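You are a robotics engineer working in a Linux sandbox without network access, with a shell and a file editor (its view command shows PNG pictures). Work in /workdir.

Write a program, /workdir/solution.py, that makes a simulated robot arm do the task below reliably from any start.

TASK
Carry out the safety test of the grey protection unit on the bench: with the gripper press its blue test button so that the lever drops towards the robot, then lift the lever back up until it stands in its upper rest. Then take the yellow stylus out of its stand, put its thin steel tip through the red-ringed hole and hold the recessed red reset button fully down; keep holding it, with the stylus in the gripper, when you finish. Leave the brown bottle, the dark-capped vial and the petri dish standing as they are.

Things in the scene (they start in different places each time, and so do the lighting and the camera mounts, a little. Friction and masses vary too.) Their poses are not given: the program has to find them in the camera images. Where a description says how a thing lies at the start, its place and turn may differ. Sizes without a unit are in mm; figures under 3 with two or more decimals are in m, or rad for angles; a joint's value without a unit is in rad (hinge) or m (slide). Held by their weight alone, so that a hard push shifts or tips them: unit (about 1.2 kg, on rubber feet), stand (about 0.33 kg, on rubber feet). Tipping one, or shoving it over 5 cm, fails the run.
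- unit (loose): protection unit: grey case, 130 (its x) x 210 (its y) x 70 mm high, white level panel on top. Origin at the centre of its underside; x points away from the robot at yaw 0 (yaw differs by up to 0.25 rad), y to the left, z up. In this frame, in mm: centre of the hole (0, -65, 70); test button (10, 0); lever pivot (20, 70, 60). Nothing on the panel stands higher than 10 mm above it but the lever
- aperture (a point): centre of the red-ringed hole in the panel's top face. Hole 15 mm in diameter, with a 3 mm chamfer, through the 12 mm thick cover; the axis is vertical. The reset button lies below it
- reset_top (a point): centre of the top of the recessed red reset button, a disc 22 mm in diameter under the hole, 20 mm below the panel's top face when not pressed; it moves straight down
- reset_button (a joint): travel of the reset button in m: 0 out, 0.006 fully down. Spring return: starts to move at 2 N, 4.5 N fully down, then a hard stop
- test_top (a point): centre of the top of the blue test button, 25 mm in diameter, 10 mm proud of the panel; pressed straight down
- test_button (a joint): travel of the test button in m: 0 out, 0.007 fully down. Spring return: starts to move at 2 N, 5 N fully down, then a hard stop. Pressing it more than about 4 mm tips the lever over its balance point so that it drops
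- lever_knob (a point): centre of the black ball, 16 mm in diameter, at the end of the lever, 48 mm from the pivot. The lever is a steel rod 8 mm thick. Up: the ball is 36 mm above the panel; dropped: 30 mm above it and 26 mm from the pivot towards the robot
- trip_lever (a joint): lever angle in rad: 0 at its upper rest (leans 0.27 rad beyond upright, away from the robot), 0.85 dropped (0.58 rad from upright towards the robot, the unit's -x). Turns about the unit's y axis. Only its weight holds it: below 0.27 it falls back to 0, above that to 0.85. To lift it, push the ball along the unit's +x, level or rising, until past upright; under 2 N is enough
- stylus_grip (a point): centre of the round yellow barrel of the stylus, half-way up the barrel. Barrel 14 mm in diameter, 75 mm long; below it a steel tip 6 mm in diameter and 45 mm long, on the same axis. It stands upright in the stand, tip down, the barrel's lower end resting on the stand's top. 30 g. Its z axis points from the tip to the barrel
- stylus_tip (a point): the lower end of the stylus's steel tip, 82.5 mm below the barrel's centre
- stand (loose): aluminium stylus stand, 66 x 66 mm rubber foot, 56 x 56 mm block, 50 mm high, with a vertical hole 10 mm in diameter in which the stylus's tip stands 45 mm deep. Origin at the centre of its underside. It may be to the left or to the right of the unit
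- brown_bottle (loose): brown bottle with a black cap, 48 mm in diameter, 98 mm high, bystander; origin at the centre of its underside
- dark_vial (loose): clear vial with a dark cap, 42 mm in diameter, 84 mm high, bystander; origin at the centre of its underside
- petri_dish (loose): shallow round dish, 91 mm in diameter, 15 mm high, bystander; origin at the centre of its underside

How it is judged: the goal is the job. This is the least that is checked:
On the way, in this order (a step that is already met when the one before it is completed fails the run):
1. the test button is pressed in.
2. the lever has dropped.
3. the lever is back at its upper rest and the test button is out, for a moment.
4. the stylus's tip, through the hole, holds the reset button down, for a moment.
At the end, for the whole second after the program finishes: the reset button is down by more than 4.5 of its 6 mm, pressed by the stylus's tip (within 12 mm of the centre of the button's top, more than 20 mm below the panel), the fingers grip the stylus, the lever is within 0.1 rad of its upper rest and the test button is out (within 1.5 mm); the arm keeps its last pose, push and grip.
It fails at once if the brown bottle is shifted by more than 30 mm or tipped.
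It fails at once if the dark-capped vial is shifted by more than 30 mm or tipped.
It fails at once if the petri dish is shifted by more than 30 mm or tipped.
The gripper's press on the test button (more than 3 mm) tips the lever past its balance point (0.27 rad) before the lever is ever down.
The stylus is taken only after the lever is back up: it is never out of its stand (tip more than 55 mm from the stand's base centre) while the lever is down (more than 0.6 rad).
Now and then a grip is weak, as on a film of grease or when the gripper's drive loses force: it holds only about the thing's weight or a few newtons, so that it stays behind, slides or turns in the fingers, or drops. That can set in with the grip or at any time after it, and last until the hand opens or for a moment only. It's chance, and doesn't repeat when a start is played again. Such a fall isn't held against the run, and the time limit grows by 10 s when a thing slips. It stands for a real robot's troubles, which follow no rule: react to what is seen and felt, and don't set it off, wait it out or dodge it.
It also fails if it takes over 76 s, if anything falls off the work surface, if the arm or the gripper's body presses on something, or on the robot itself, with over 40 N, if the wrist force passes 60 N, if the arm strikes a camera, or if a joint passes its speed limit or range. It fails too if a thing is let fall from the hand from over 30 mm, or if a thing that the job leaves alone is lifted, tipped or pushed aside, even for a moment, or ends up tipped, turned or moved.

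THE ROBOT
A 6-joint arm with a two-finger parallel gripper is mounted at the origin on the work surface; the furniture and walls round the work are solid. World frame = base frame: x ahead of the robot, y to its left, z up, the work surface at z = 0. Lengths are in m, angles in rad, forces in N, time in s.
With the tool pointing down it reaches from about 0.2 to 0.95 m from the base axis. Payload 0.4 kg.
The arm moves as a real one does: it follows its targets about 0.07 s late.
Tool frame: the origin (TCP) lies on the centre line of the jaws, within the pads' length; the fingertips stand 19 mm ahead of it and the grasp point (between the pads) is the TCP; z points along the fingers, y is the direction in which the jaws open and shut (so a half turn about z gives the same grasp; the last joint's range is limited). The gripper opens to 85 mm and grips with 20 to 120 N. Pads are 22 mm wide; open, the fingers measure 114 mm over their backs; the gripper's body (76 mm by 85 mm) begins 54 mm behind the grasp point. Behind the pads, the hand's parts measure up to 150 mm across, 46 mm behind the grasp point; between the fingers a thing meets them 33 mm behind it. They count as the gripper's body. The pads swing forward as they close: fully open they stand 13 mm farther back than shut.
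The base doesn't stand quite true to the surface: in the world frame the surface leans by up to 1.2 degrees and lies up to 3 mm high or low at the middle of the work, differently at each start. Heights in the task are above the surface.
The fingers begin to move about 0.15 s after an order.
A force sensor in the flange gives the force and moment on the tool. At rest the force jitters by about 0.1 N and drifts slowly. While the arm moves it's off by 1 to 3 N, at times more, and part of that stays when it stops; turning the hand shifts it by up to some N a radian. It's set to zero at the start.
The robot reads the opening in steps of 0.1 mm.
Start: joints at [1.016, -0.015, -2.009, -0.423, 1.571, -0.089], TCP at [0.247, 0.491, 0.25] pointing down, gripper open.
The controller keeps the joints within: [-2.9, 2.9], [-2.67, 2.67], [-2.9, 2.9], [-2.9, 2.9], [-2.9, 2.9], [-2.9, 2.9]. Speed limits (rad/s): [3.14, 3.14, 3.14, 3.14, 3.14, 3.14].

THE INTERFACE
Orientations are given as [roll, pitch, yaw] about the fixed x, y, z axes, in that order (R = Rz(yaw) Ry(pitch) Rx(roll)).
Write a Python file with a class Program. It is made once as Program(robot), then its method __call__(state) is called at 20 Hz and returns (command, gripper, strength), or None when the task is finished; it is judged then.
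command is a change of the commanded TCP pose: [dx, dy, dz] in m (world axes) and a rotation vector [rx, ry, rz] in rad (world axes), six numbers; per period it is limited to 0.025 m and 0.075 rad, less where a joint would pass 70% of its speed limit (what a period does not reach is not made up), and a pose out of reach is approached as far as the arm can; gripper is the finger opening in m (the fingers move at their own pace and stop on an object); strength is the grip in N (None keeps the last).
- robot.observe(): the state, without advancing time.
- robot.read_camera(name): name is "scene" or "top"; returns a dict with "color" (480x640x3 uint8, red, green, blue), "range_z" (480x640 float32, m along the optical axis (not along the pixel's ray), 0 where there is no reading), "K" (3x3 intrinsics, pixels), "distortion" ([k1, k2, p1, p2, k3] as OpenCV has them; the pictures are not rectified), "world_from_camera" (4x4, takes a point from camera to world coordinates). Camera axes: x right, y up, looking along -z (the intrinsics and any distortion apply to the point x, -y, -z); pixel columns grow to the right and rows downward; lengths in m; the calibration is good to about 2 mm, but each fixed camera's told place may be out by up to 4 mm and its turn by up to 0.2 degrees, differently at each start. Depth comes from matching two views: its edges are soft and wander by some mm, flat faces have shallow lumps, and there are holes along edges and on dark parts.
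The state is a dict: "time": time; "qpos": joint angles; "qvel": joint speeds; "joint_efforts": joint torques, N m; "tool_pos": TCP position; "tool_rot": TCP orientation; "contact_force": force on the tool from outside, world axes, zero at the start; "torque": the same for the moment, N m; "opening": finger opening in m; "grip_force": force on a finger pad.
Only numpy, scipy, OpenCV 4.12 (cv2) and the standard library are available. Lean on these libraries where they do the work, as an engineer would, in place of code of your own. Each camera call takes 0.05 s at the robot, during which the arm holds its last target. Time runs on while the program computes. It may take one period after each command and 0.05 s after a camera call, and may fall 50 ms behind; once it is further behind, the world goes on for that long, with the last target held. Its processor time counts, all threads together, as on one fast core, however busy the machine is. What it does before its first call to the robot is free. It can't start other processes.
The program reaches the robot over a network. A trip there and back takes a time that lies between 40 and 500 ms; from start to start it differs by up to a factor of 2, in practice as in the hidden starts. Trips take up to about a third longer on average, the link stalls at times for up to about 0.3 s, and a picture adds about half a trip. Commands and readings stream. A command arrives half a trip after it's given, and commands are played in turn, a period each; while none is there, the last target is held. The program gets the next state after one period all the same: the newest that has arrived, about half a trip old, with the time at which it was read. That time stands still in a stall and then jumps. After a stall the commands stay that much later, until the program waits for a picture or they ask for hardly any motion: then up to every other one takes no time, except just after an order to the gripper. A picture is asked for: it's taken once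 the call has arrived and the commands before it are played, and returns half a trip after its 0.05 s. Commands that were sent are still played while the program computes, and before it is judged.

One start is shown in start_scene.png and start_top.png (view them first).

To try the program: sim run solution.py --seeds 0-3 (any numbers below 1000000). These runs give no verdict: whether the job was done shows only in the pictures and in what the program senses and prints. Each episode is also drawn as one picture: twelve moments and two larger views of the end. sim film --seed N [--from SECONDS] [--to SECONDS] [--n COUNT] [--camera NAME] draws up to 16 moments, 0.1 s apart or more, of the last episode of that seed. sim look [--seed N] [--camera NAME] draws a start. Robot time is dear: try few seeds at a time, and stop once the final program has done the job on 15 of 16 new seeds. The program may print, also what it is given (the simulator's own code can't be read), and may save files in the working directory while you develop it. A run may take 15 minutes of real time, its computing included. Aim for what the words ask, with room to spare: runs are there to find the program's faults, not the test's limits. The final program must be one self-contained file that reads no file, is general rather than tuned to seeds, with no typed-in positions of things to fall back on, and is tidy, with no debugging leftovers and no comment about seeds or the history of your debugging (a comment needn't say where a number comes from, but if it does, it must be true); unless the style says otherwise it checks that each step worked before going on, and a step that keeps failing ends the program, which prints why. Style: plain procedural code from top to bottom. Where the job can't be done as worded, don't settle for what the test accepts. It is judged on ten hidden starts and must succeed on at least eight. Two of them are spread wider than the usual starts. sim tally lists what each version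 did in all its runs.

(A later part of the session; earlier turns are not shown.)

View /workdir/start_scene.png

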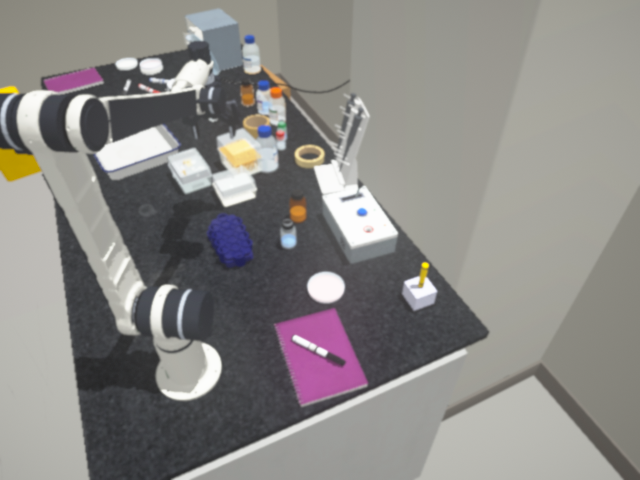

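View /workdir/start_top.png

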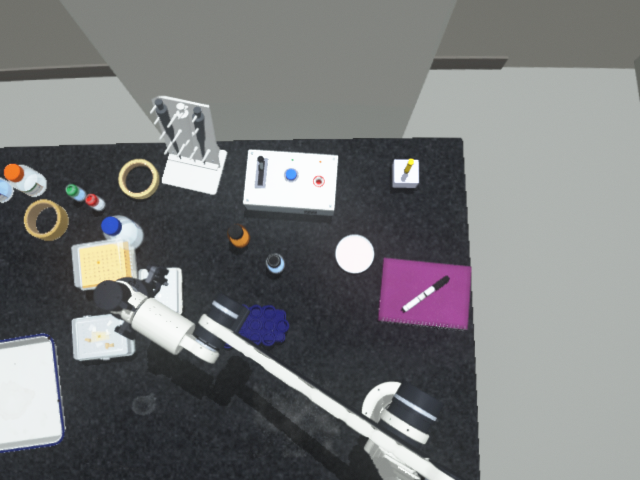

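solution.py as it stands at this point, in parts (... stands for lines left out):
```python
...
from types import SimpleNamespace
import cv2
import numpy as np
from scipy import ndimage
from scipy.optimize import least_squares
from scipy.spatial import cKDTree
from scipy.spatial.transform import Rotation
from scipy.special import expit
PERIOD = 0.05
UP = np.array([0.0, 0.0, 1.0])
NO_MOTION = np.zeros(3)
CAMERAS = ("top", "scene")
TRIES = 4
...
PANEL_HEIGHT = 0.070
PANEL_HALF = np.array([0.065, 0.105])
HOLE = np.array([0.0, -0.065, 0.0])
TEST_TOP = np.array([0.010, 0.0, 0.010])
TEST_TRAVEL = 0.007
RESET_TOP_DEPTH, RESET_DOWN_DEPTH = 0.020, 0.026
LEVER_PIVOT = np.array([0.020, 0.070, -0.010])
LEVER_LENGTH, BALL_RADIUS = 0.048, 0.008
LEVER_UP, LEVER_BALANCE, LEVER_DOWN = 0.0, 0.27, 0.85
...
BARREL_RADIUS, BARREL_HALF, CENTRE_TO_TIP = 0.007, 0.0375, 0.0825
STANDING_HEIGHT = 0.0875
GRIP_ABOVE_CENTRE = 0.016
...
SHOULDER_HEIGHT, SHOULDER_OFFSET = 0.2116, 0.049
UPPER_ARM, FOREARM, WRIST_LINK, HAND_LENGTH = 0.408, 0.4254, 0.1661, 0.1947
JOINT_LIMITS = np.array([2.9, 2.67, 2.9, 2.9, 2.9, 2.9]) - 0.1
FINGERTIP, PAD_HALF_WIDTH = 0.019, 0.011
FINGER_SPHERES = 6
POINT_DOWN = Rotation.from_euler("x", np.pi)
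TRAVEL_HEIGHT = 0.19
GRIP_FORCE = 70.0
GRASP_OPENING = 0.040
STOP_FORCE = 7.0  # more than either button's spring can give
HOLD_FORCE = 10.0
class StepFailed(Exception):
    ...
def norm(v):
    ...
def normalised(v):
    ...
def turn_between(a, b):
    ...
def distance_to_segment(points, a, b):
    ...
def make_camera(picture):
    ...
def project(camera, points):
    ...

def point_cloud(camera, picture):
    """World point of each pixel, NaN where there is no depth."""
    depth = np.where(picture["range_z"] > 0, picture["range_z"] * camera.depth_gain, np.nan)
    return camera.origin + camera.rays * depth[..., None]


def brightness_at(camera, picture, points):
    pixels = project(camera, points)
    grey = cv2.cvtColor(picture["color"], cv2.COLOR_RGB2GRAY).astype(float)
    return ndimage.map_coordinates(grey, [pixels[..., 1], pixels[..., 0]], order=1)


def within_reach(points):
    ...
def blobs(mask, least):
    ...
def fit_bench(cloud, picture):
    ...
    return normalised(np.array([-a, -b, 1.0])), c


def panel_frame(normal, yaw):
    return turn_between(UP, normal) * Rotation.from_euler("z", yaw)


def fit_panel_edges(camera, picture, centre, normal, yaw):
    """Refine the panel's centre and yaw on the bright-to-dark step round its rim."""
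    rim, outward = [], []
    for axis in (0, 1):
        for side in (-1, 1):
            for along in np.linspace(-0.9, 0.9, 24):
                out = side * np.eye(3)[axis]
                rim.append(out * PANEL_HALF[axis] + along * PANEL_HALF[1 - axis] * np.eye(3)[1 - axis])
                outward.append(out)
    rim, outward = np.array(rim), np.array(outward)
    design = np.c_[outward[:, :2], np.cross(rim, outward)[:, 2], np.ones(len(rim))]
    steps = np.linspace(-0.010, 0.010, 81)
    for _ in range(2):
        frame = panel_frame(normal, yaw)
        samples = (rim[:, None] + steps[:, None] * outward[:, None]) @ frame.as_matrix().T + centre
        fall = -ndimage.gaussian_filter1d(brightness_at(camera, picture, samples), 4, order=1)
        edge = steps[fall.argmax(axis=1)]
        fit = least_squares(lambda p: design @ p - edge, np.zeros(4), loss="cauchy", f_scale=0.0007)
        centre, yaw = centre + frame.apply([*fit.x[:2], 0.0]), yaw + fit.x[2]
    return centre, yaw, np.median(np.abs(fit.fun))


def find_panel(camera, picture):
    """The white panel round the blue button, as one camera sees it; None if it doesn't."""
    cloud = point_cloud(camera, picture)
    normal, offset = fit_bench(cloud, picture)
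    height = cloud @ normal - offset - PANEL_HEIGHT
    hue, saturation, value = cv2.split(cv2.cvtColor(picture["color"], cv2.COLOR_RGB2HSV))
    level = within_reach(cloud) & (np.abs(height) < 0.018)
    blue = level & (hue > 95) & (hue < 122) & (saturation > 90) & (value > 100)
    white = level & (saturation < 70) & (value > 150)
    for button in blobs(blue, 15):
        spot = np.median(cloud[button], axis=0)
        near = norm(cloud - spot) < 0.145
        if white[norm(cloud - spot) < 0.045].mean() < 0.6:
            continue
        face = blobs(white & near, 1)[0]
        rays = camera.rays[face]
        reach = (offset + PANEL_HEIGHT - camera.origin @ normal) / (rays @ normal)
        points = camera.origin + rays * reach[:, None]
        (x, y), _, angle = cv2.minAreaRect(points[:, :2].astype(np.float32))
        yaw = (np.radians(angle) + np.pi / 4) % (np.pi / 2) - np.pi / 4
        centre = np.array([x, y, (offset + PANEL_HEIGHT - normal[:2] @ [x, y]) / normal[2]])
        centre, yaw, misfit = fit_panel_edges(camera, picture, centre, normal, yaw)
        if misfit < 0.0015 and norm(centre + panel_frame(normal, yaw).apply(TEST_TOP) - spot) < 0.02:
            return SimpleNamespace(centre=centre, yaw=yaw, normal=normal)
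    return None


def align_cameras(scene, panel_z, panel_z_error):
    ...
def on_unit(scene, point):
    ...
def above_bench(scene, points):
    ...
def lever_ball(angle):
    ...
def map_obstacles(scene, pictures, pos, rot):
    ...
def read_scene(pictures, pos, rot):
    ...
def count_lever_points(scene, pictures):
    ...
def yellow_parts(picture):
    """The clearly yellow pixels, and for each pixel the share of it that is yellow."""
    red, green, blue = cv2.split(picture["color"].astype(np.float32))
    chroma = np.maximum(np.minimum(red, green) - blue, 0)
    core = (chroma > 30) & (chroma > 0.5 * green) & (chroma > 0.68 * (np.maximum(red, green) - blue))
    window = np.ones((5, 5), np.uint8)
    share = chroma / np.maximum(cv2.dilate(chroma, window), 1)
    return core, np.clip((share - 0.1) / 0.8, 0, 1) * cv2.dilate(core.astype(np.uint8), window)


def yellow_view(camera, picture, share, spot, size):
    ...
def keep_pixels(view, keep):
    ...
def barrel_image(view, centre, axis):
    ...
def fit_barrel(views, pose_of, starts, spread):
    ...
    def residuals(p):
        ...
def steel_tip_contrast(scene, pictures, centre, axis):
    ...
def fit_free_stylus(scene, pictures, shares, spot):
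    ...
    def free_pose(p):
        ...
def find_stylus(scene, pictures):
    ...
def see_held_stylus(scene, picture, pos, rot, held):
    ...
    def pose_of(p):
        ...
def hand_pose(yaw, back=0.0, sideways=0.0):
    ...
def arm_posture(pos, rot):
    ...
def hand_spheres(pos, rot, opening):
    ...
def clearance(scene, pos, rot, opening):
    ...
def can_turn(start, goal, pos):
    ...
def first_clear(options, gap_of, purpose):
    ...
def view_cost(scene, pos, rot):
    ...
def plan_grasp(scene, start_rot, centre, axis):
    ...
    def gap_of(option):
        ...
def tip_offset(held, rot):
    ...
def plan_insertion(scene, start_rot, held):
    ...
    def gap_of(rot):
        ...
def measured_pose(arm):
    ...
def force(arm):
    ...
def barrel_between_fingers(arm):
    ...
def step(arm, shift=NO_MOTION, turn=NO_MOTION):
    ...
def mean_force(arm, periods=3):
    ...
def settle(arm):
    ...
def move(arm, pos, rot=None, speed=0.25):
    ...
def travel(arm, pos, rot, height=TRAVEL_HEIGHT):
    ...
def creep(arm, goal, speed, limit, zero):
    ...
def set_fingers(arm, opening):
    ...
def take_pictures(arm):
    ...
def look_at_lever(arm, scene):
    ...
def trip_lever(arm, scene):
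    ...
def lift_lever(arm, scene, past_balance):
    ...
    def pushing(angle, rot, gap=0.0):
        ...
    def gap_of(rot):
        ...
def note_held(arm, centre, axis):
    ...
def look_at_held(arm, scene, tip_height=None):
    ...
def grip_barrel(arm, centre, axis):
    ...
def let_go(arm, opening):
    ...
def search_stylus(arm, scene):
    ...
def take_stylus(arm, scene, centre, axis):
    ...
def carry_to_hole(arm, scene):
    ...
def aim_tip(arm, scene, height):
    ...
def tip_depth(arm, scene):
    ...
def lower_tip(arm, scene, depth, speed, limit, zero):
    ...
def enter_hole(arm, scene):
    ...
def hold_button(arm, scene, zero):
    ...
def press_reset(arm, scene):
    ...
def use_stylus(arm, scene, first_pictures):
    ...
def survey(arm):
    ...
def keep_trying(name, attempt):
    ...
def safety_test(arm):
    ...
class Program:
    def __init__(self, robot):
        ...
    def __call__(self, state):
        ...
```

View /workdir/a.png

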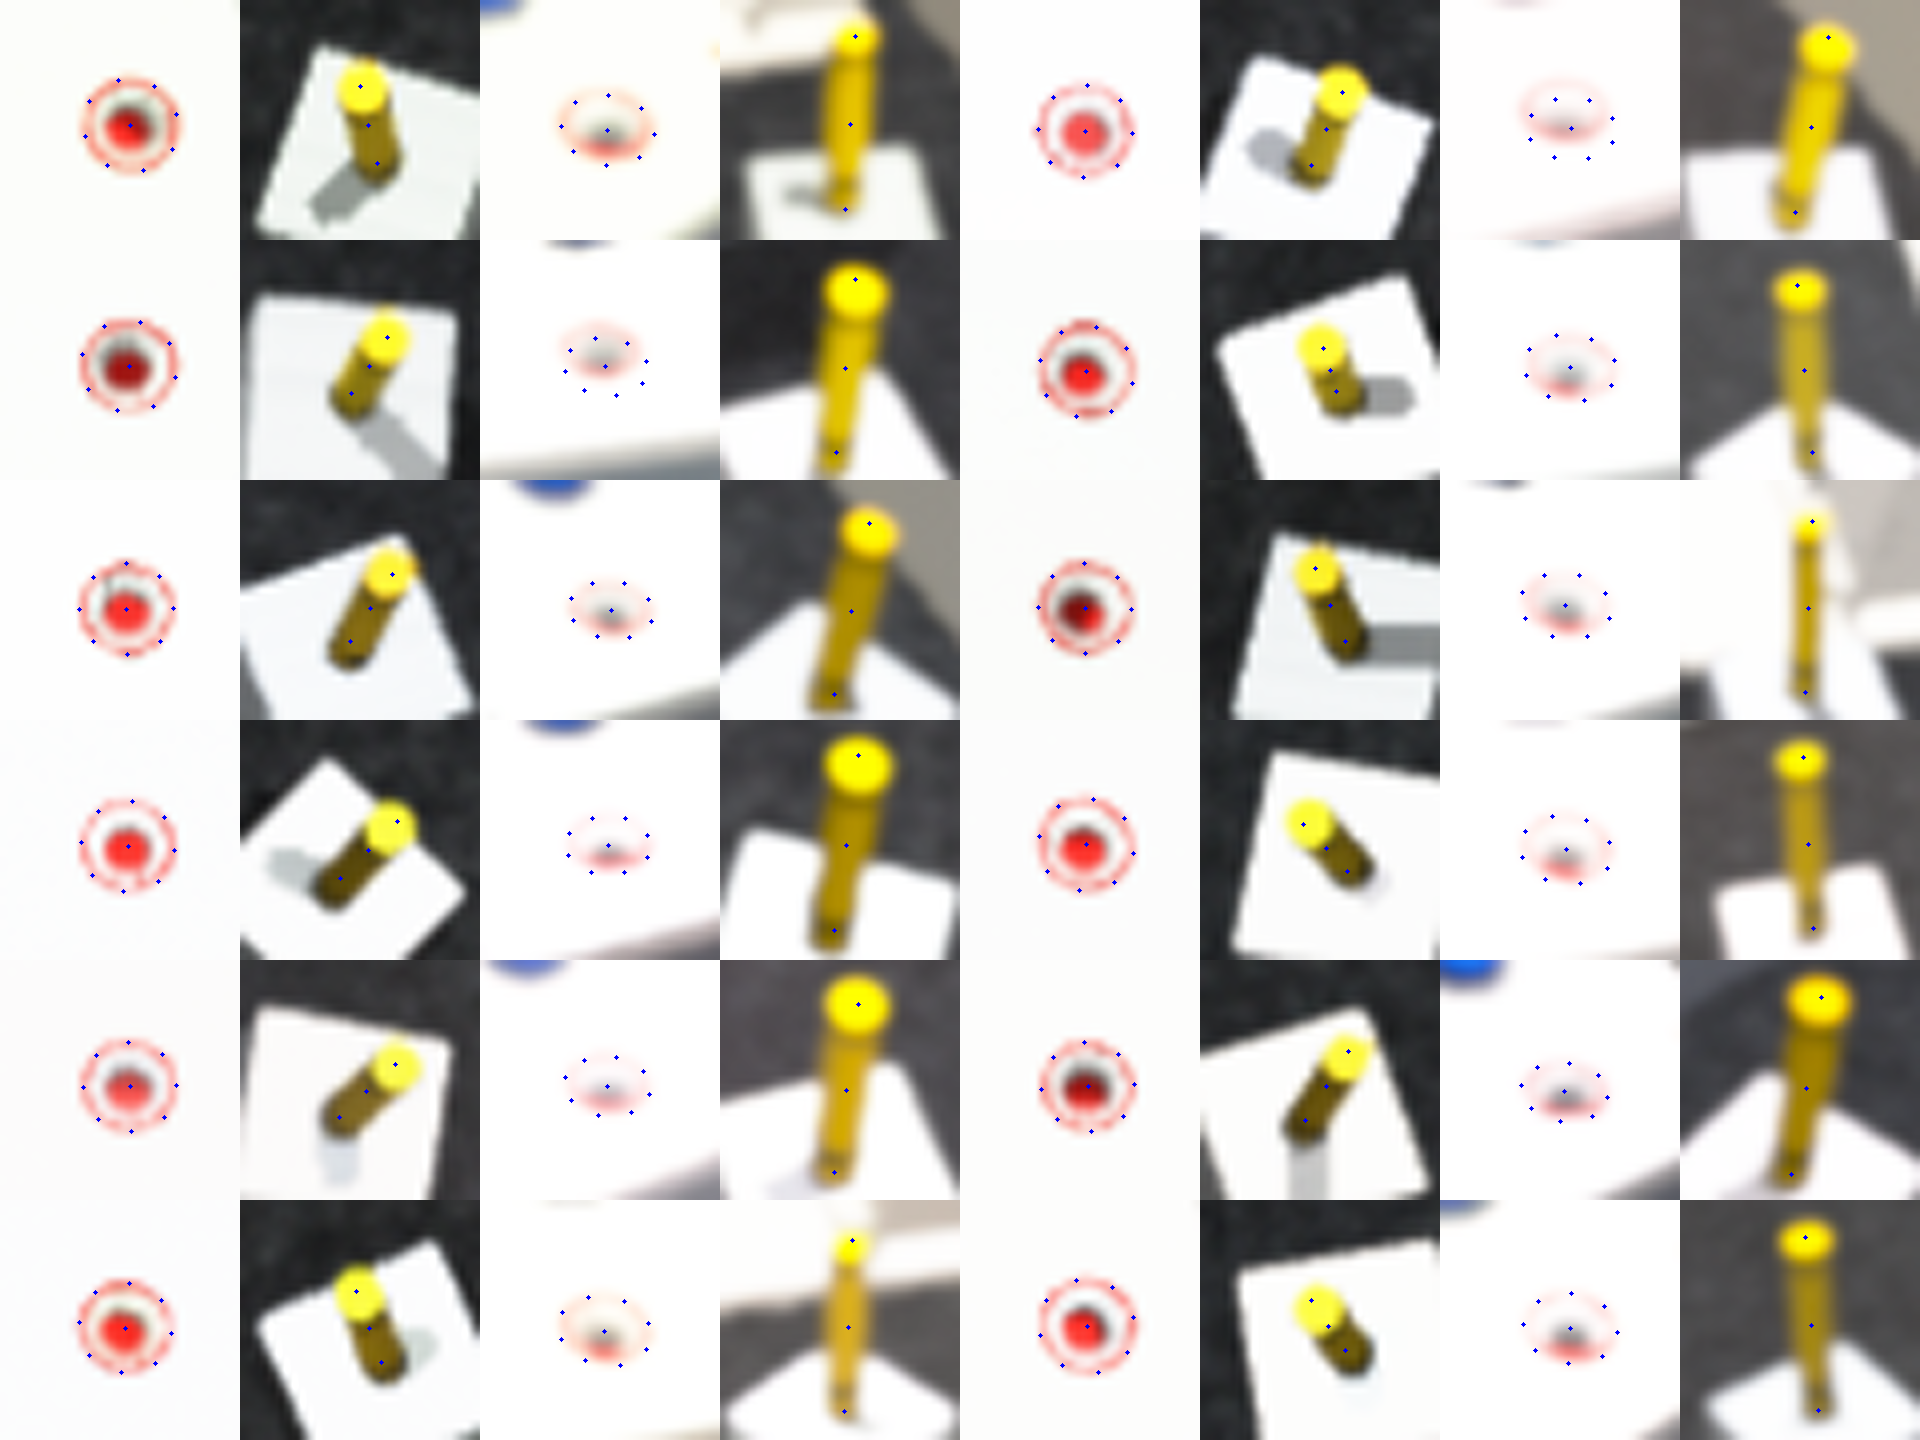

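```bash
cd /workdir; python3 - <<'E'
s=open('solution.py').read()
s=s.replace('''def brightness_at(''','''def linear_light(picture):
    """Red, green and blue without the gamma, so that a blurred edge is an even mix of its sides."""
    return cv2.split(cv2.LUT(picture["color"], ((np.arange(256) / 255) ** 2.2).astype(np.float32)))


def ray_at_level(camera, rays, normal, level):
    """Where rays meet the plane of the points p with p . normal = level."""
    return camera.origin + rays * ((level - camera.origin @ normal) / (rays @ normal))[..., None]


def brightness_at(''')
s=s.replace('''        face = blobs(white & near, 1)[0]
        rays = camera.rays[face]
        reach = (offset + PANEL_HEIGHT - camera.origin @ normal) / (rays @ normal)
        points = camera.origin + rays * reach[:, None]
''','''        points = ray_at_level(camera, camera.rays[blobs(white & near, 1)[0]], normal, offset + PANEL_HEIGHT)
''')
s=s.replace('''        centre = np.array([x, y, (offset + PANEL_HEIGHT - normal[:2] @ [x, y]) / normal[2]])
        centre, yaw, misfit = fit_panel_edges(camera, picture, centre, normal, yaw)
        if misfit < 0.0015 and norm(centre + panel_frame(normal, yaw).apply(TEST_TOP) - spot) < 0.02:
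            return SimpleNamespace(centre=centre, yaw=yaw, normal=normal)
''','''        red_light, _, blue_light = linear_light(picture)
        halo = ndimage.binary_dilation(button, iterations=2)
        ray = np.average(camera.rays[halo], axis=0, weights=np.maximum(blue_light - red_light, 0)[halo])
        seen = TEST_TOP - 0.001 * UP  # some of the button's side is in view too
        top = ray_at_level(camera, ray, normal, offset + PANEL_HEIGHT + seen[2])
        c,yaw, misfit = fit_panel_yaw(camera, picture, top - panel_frame(normal, yaw).apply(seen), normal, yaw)
        print('      edge-button',(c-top+panel_frame(normal, yaw).apply(seen))*1000,misfit)
        if misfit < 0.0015:
            return SimpleNamespace(centre=top - panel_frame(normal, yaw).apply(seen), yaw=yaw, normal=normal)
''').replace('def fit_panel_edges','def fit_panel_yaw')
s=s.replace('''    window = np.ones((5, 5), np.uint8)
    share = chroma / np.maximum(cv2.dilate(chroma, window), 1)
    return core, np.clip((share - 0.1) / 0.8, 0, 1) * cv2.dilate(core.astype(np.uint8), window)
''','''    red, green, blue = linear_light(picture)
    chroma = np.maximum(np.minimum(red, green) - blue, 0)
    window = np.ones((5, 5), np.uint8)
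    share = chroma / np.maximum(cv2.dilate(chroma, window), 0.01)
    return core, np.minimum(share / 0.85, 1) * cv2.dilate(core.astype(np.uint8), window)
''')
open('solution.py','w').write(s)
E
OMP_NUM_THREADS=1 python3 off.py | cut -c1-90
```

View /workdir/a.png

```text
      edge-button [ 0.1  0.  -0. ] 0.0002265088950892917
      edge-button [ 1.7  1.7 -0. ] 0.0006096415586822198
data/c0_865.pkl [486.5  78.8  66.5] yaw 0.224 0.224 [(array([ 2.1, -2.2,  0.7]), np.float6
      fit [552.3 268.6  83.2] [0.02, -0.0, 1.0] 0.74
   grasp [-1.05, -0.01, -0.49] 0.023 t 0.48 0.08 0.10
      edge-button [ 0.1  0.  -0. ] 0.0003494560139447292
      edge-button [ 0.8 -3.4 -0. ] 0.00036778433659641254
data/c10_968.pkl [415.5 204.7  71.5] yaw -0.074 -0.074 [(array([ 0.5, -0.2,  0.1]), np.flo
      fit [574.6  14.7  84.7] [0.02, -0.01, 1.0] 0.72
   grasp [-0.52, 0.0, 0.02] 0.025 t 0.43 0.07 0.02
      edge-button [ 0.1 -0.4  0. ] 0.00029218979077381795
      edge-button [ 0.5 -3.   0. ] 0.000447651558233558
data/c11_971.pkl [512.4 243.5  66.4] yaw -0.235 -0.234 [(array([-0.2, -1.2, -0.1]), np.flo
      fit [448.6   9.4  85.2] [-0.0, 0.01, 1.0] 0.68
      fit [447.7   8.8  93.2] [-0.01, 0.02, 1.0] 0.78
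   grasp [1.31, -0.02, 0.01] 0.027 t 0.42 0.13 0.06
      edge-button [ 0.1 -0.4 -0. ] 0.00017028180443635172
      edge-button [2.  3.1 0. ] 0.00032570604039618904
data/c1_864.pkl [521.9  80.1  71.5] yaw -0.244 -0.245 [(array([-2.1, -0.5, -0.5]), np.floa
      fit [424.7 310.6  92.4] [0.0, -0.01, 1.0] 0.69
      fit [423.7 309.3  99.6] [-0.02, -0.04, 1.0] 0.77
   grasp [-0.26, 0.04, -0.01] 0.033 t 0.42 0.13 0.02
      edge-button [0.4 0.  0. ] 0.00037494890816138144
      edge-button [1.6 3.2 0. ] 0.0003550151543698411
data/c2_908.pkl [502.4 230.6  69.7] yaw -0.006 -0.008 [(array([-0.9, -0.3, -0.3]), np.floa
      fit [571.4 -48.2  87.3] [-0.02, -0.0, 1.0] 0.68
      fit [570.2 -48.6  94.6] [-0.03, -0.01, 1.0] 0.77
   grasp [-0.79, 0.03, -0.02] 0.029 t 0.41 0.12 0.02
      edge-button [ 0.1 -0.5 -0. ] 0.00022719045831533962
      edge-button [1.8 2.6 0.1] 0.00029935936558109374
data/c3_904.pkl [523.2  81.8  69. ] yaw -0.045 -0.043 [(array([-3.1,  0.6, -0.9]), np.floa
      fit [532.9 333.   90.8] [-0.0, -0.02, 1.0] 0.68
      fit [532.2 332.4  94.3] [-0.03, -0.04, 1.0] 0.71
      fit [532.9 333.   90.8] [-0.0, -0.02, 1.0] 0.69
      fit [532.3 332.4  94.3] [-0.03, -0.04, 1.0] 0.71
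   grasp [-0.52, 0.02, 0.0] 0.025 t 0.41 0.20 0.02
      edge-button [ 0.2 -0.  -0. ] 0.00038250135144323003
      edge-button [1.9 3.5 0.1] 0.0003449325802402719
data/c4_906.pkl [479.4 252.   68.8] yaw -0.109 -0.107 [(array([ 0.1, -0.7, -0. ]), np.floa
      fit [ 455.5 -123.6   79.4] [0.0, -0.02, 1.0] 0.64
      fit [ 454.6 -124.3   87.4] [-0.0, -0.01, 1.0] 0.71
   grasp [-0.52, 0.01, 0.0] 0.031 t 0.41 0.14 0.02
      edge-button [ 0.2 -0.2 -0. ] 0.00024333919625053456
      edge-button [ 1.7  2.9 -0. ] 0.00028179279311312715
data/c5_905.pkl [517.3  82.7  71.4] yaw -0.213 -0.207 [(array([ 0. , -1.3,  0.1]), np.floa
      fit [394.3 393.9  89.9] [0.01, 0.0, 1.0] 0.66
      fit [393.3 392.3 103.4] [-0.17, -0.26, 0.95] 0.51
      fit [394.3 393.9  89.8] [0.01, 0.0, 1.0] 0.66
      fit [393.3 392.3  96.3] [0.01, -0.02, 1.0] 0.73
   grasp [-0.26, 0.01, 0.01] 0.03 t 0.42 0.20 0.02
      edge-button [ 0.2 -0.4 -0. ] 0.00024253162320845737
      edge-button [ 1.8  3.3 -0. ] 0.0003150998151728167
data/c6_936.pkl [536.3 200.9  71.6] yaw 0.045 0.043 [(array([-0.6, -0.3, -0.2]), np.float6
      fit [ 424.4 -117.6   89.6] [0.01, -0.0, 1.0] 0.68
      fit [ 423.7 -118.3   97.3] [0.0, -0.0, 1.0] 0.76
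   grasp [-0.52, -0.0, 0.0] 0.031 t 0.42 0.13 0.02
      edge-button [ 0.1 -0.1  0. ] 0.0002520917748674475
      edge-button [ 1.4  2.8 -0. ] 0.0002967930879238601
data/c7_945.pkl [556.5 198.4  69.3] yaw 0.136 0.138 [(array([-3.2,  0.6, -1. ]), np.float6
      fit [505.1 -14.7  88.5] [0.01, 0.01, 1.0] 0.7
   grasp [-0.52, -0.01, 0.01] 0.023 t 0.43 0.08 0.02
      edge-button [ 0.1 -0.2 -0. ] 0.0002278999905892499
      edge-button [ 1.7  2.5 -0. ] 0.00034090847876463645
data/c8_942.pkl [526.8  46.9  70.1] yaw -0.221 -0.218 [(array([ 1.4, -0.9,  0.5]), np.floa
      fit [517.3 288.6  87.3] [0.01, 0.0, 1.0] 0.73
   grasp [-0.52, -0.01, 0.01] 0.027 t 0.42 0.08 0.02
      edge-button [ 0.1 -0.2 -0. ] 0.00018660838521996367
      edge-button [1.6 2.7 0.1] 0.00022736870611872158
data/c9_939.pkl [453.3  51.3  67.5] yaw 0.193 0.191 [(array([-1.9, -0.4, -0.4]), np.float6
      fit [400.3 361.8  90.1] [-0.01, -0.02, 1.0] 0.67
      fit [399.4 360.5  95.1] [-0.03, -0.05, 1.0] 0.72
      fit [400.3 361.7  90.3] [-0.01, -0.02, 1.0] 0.67
      fit [399.4 360.5  95.1] [-0.03, -0.05, 1.0] 0.72
   grasp [-0.26, 0.02, -0.0] 0.024 t 0.40 0.22 0.02
[-0. -0. -0.  0. -0. -0.]
```

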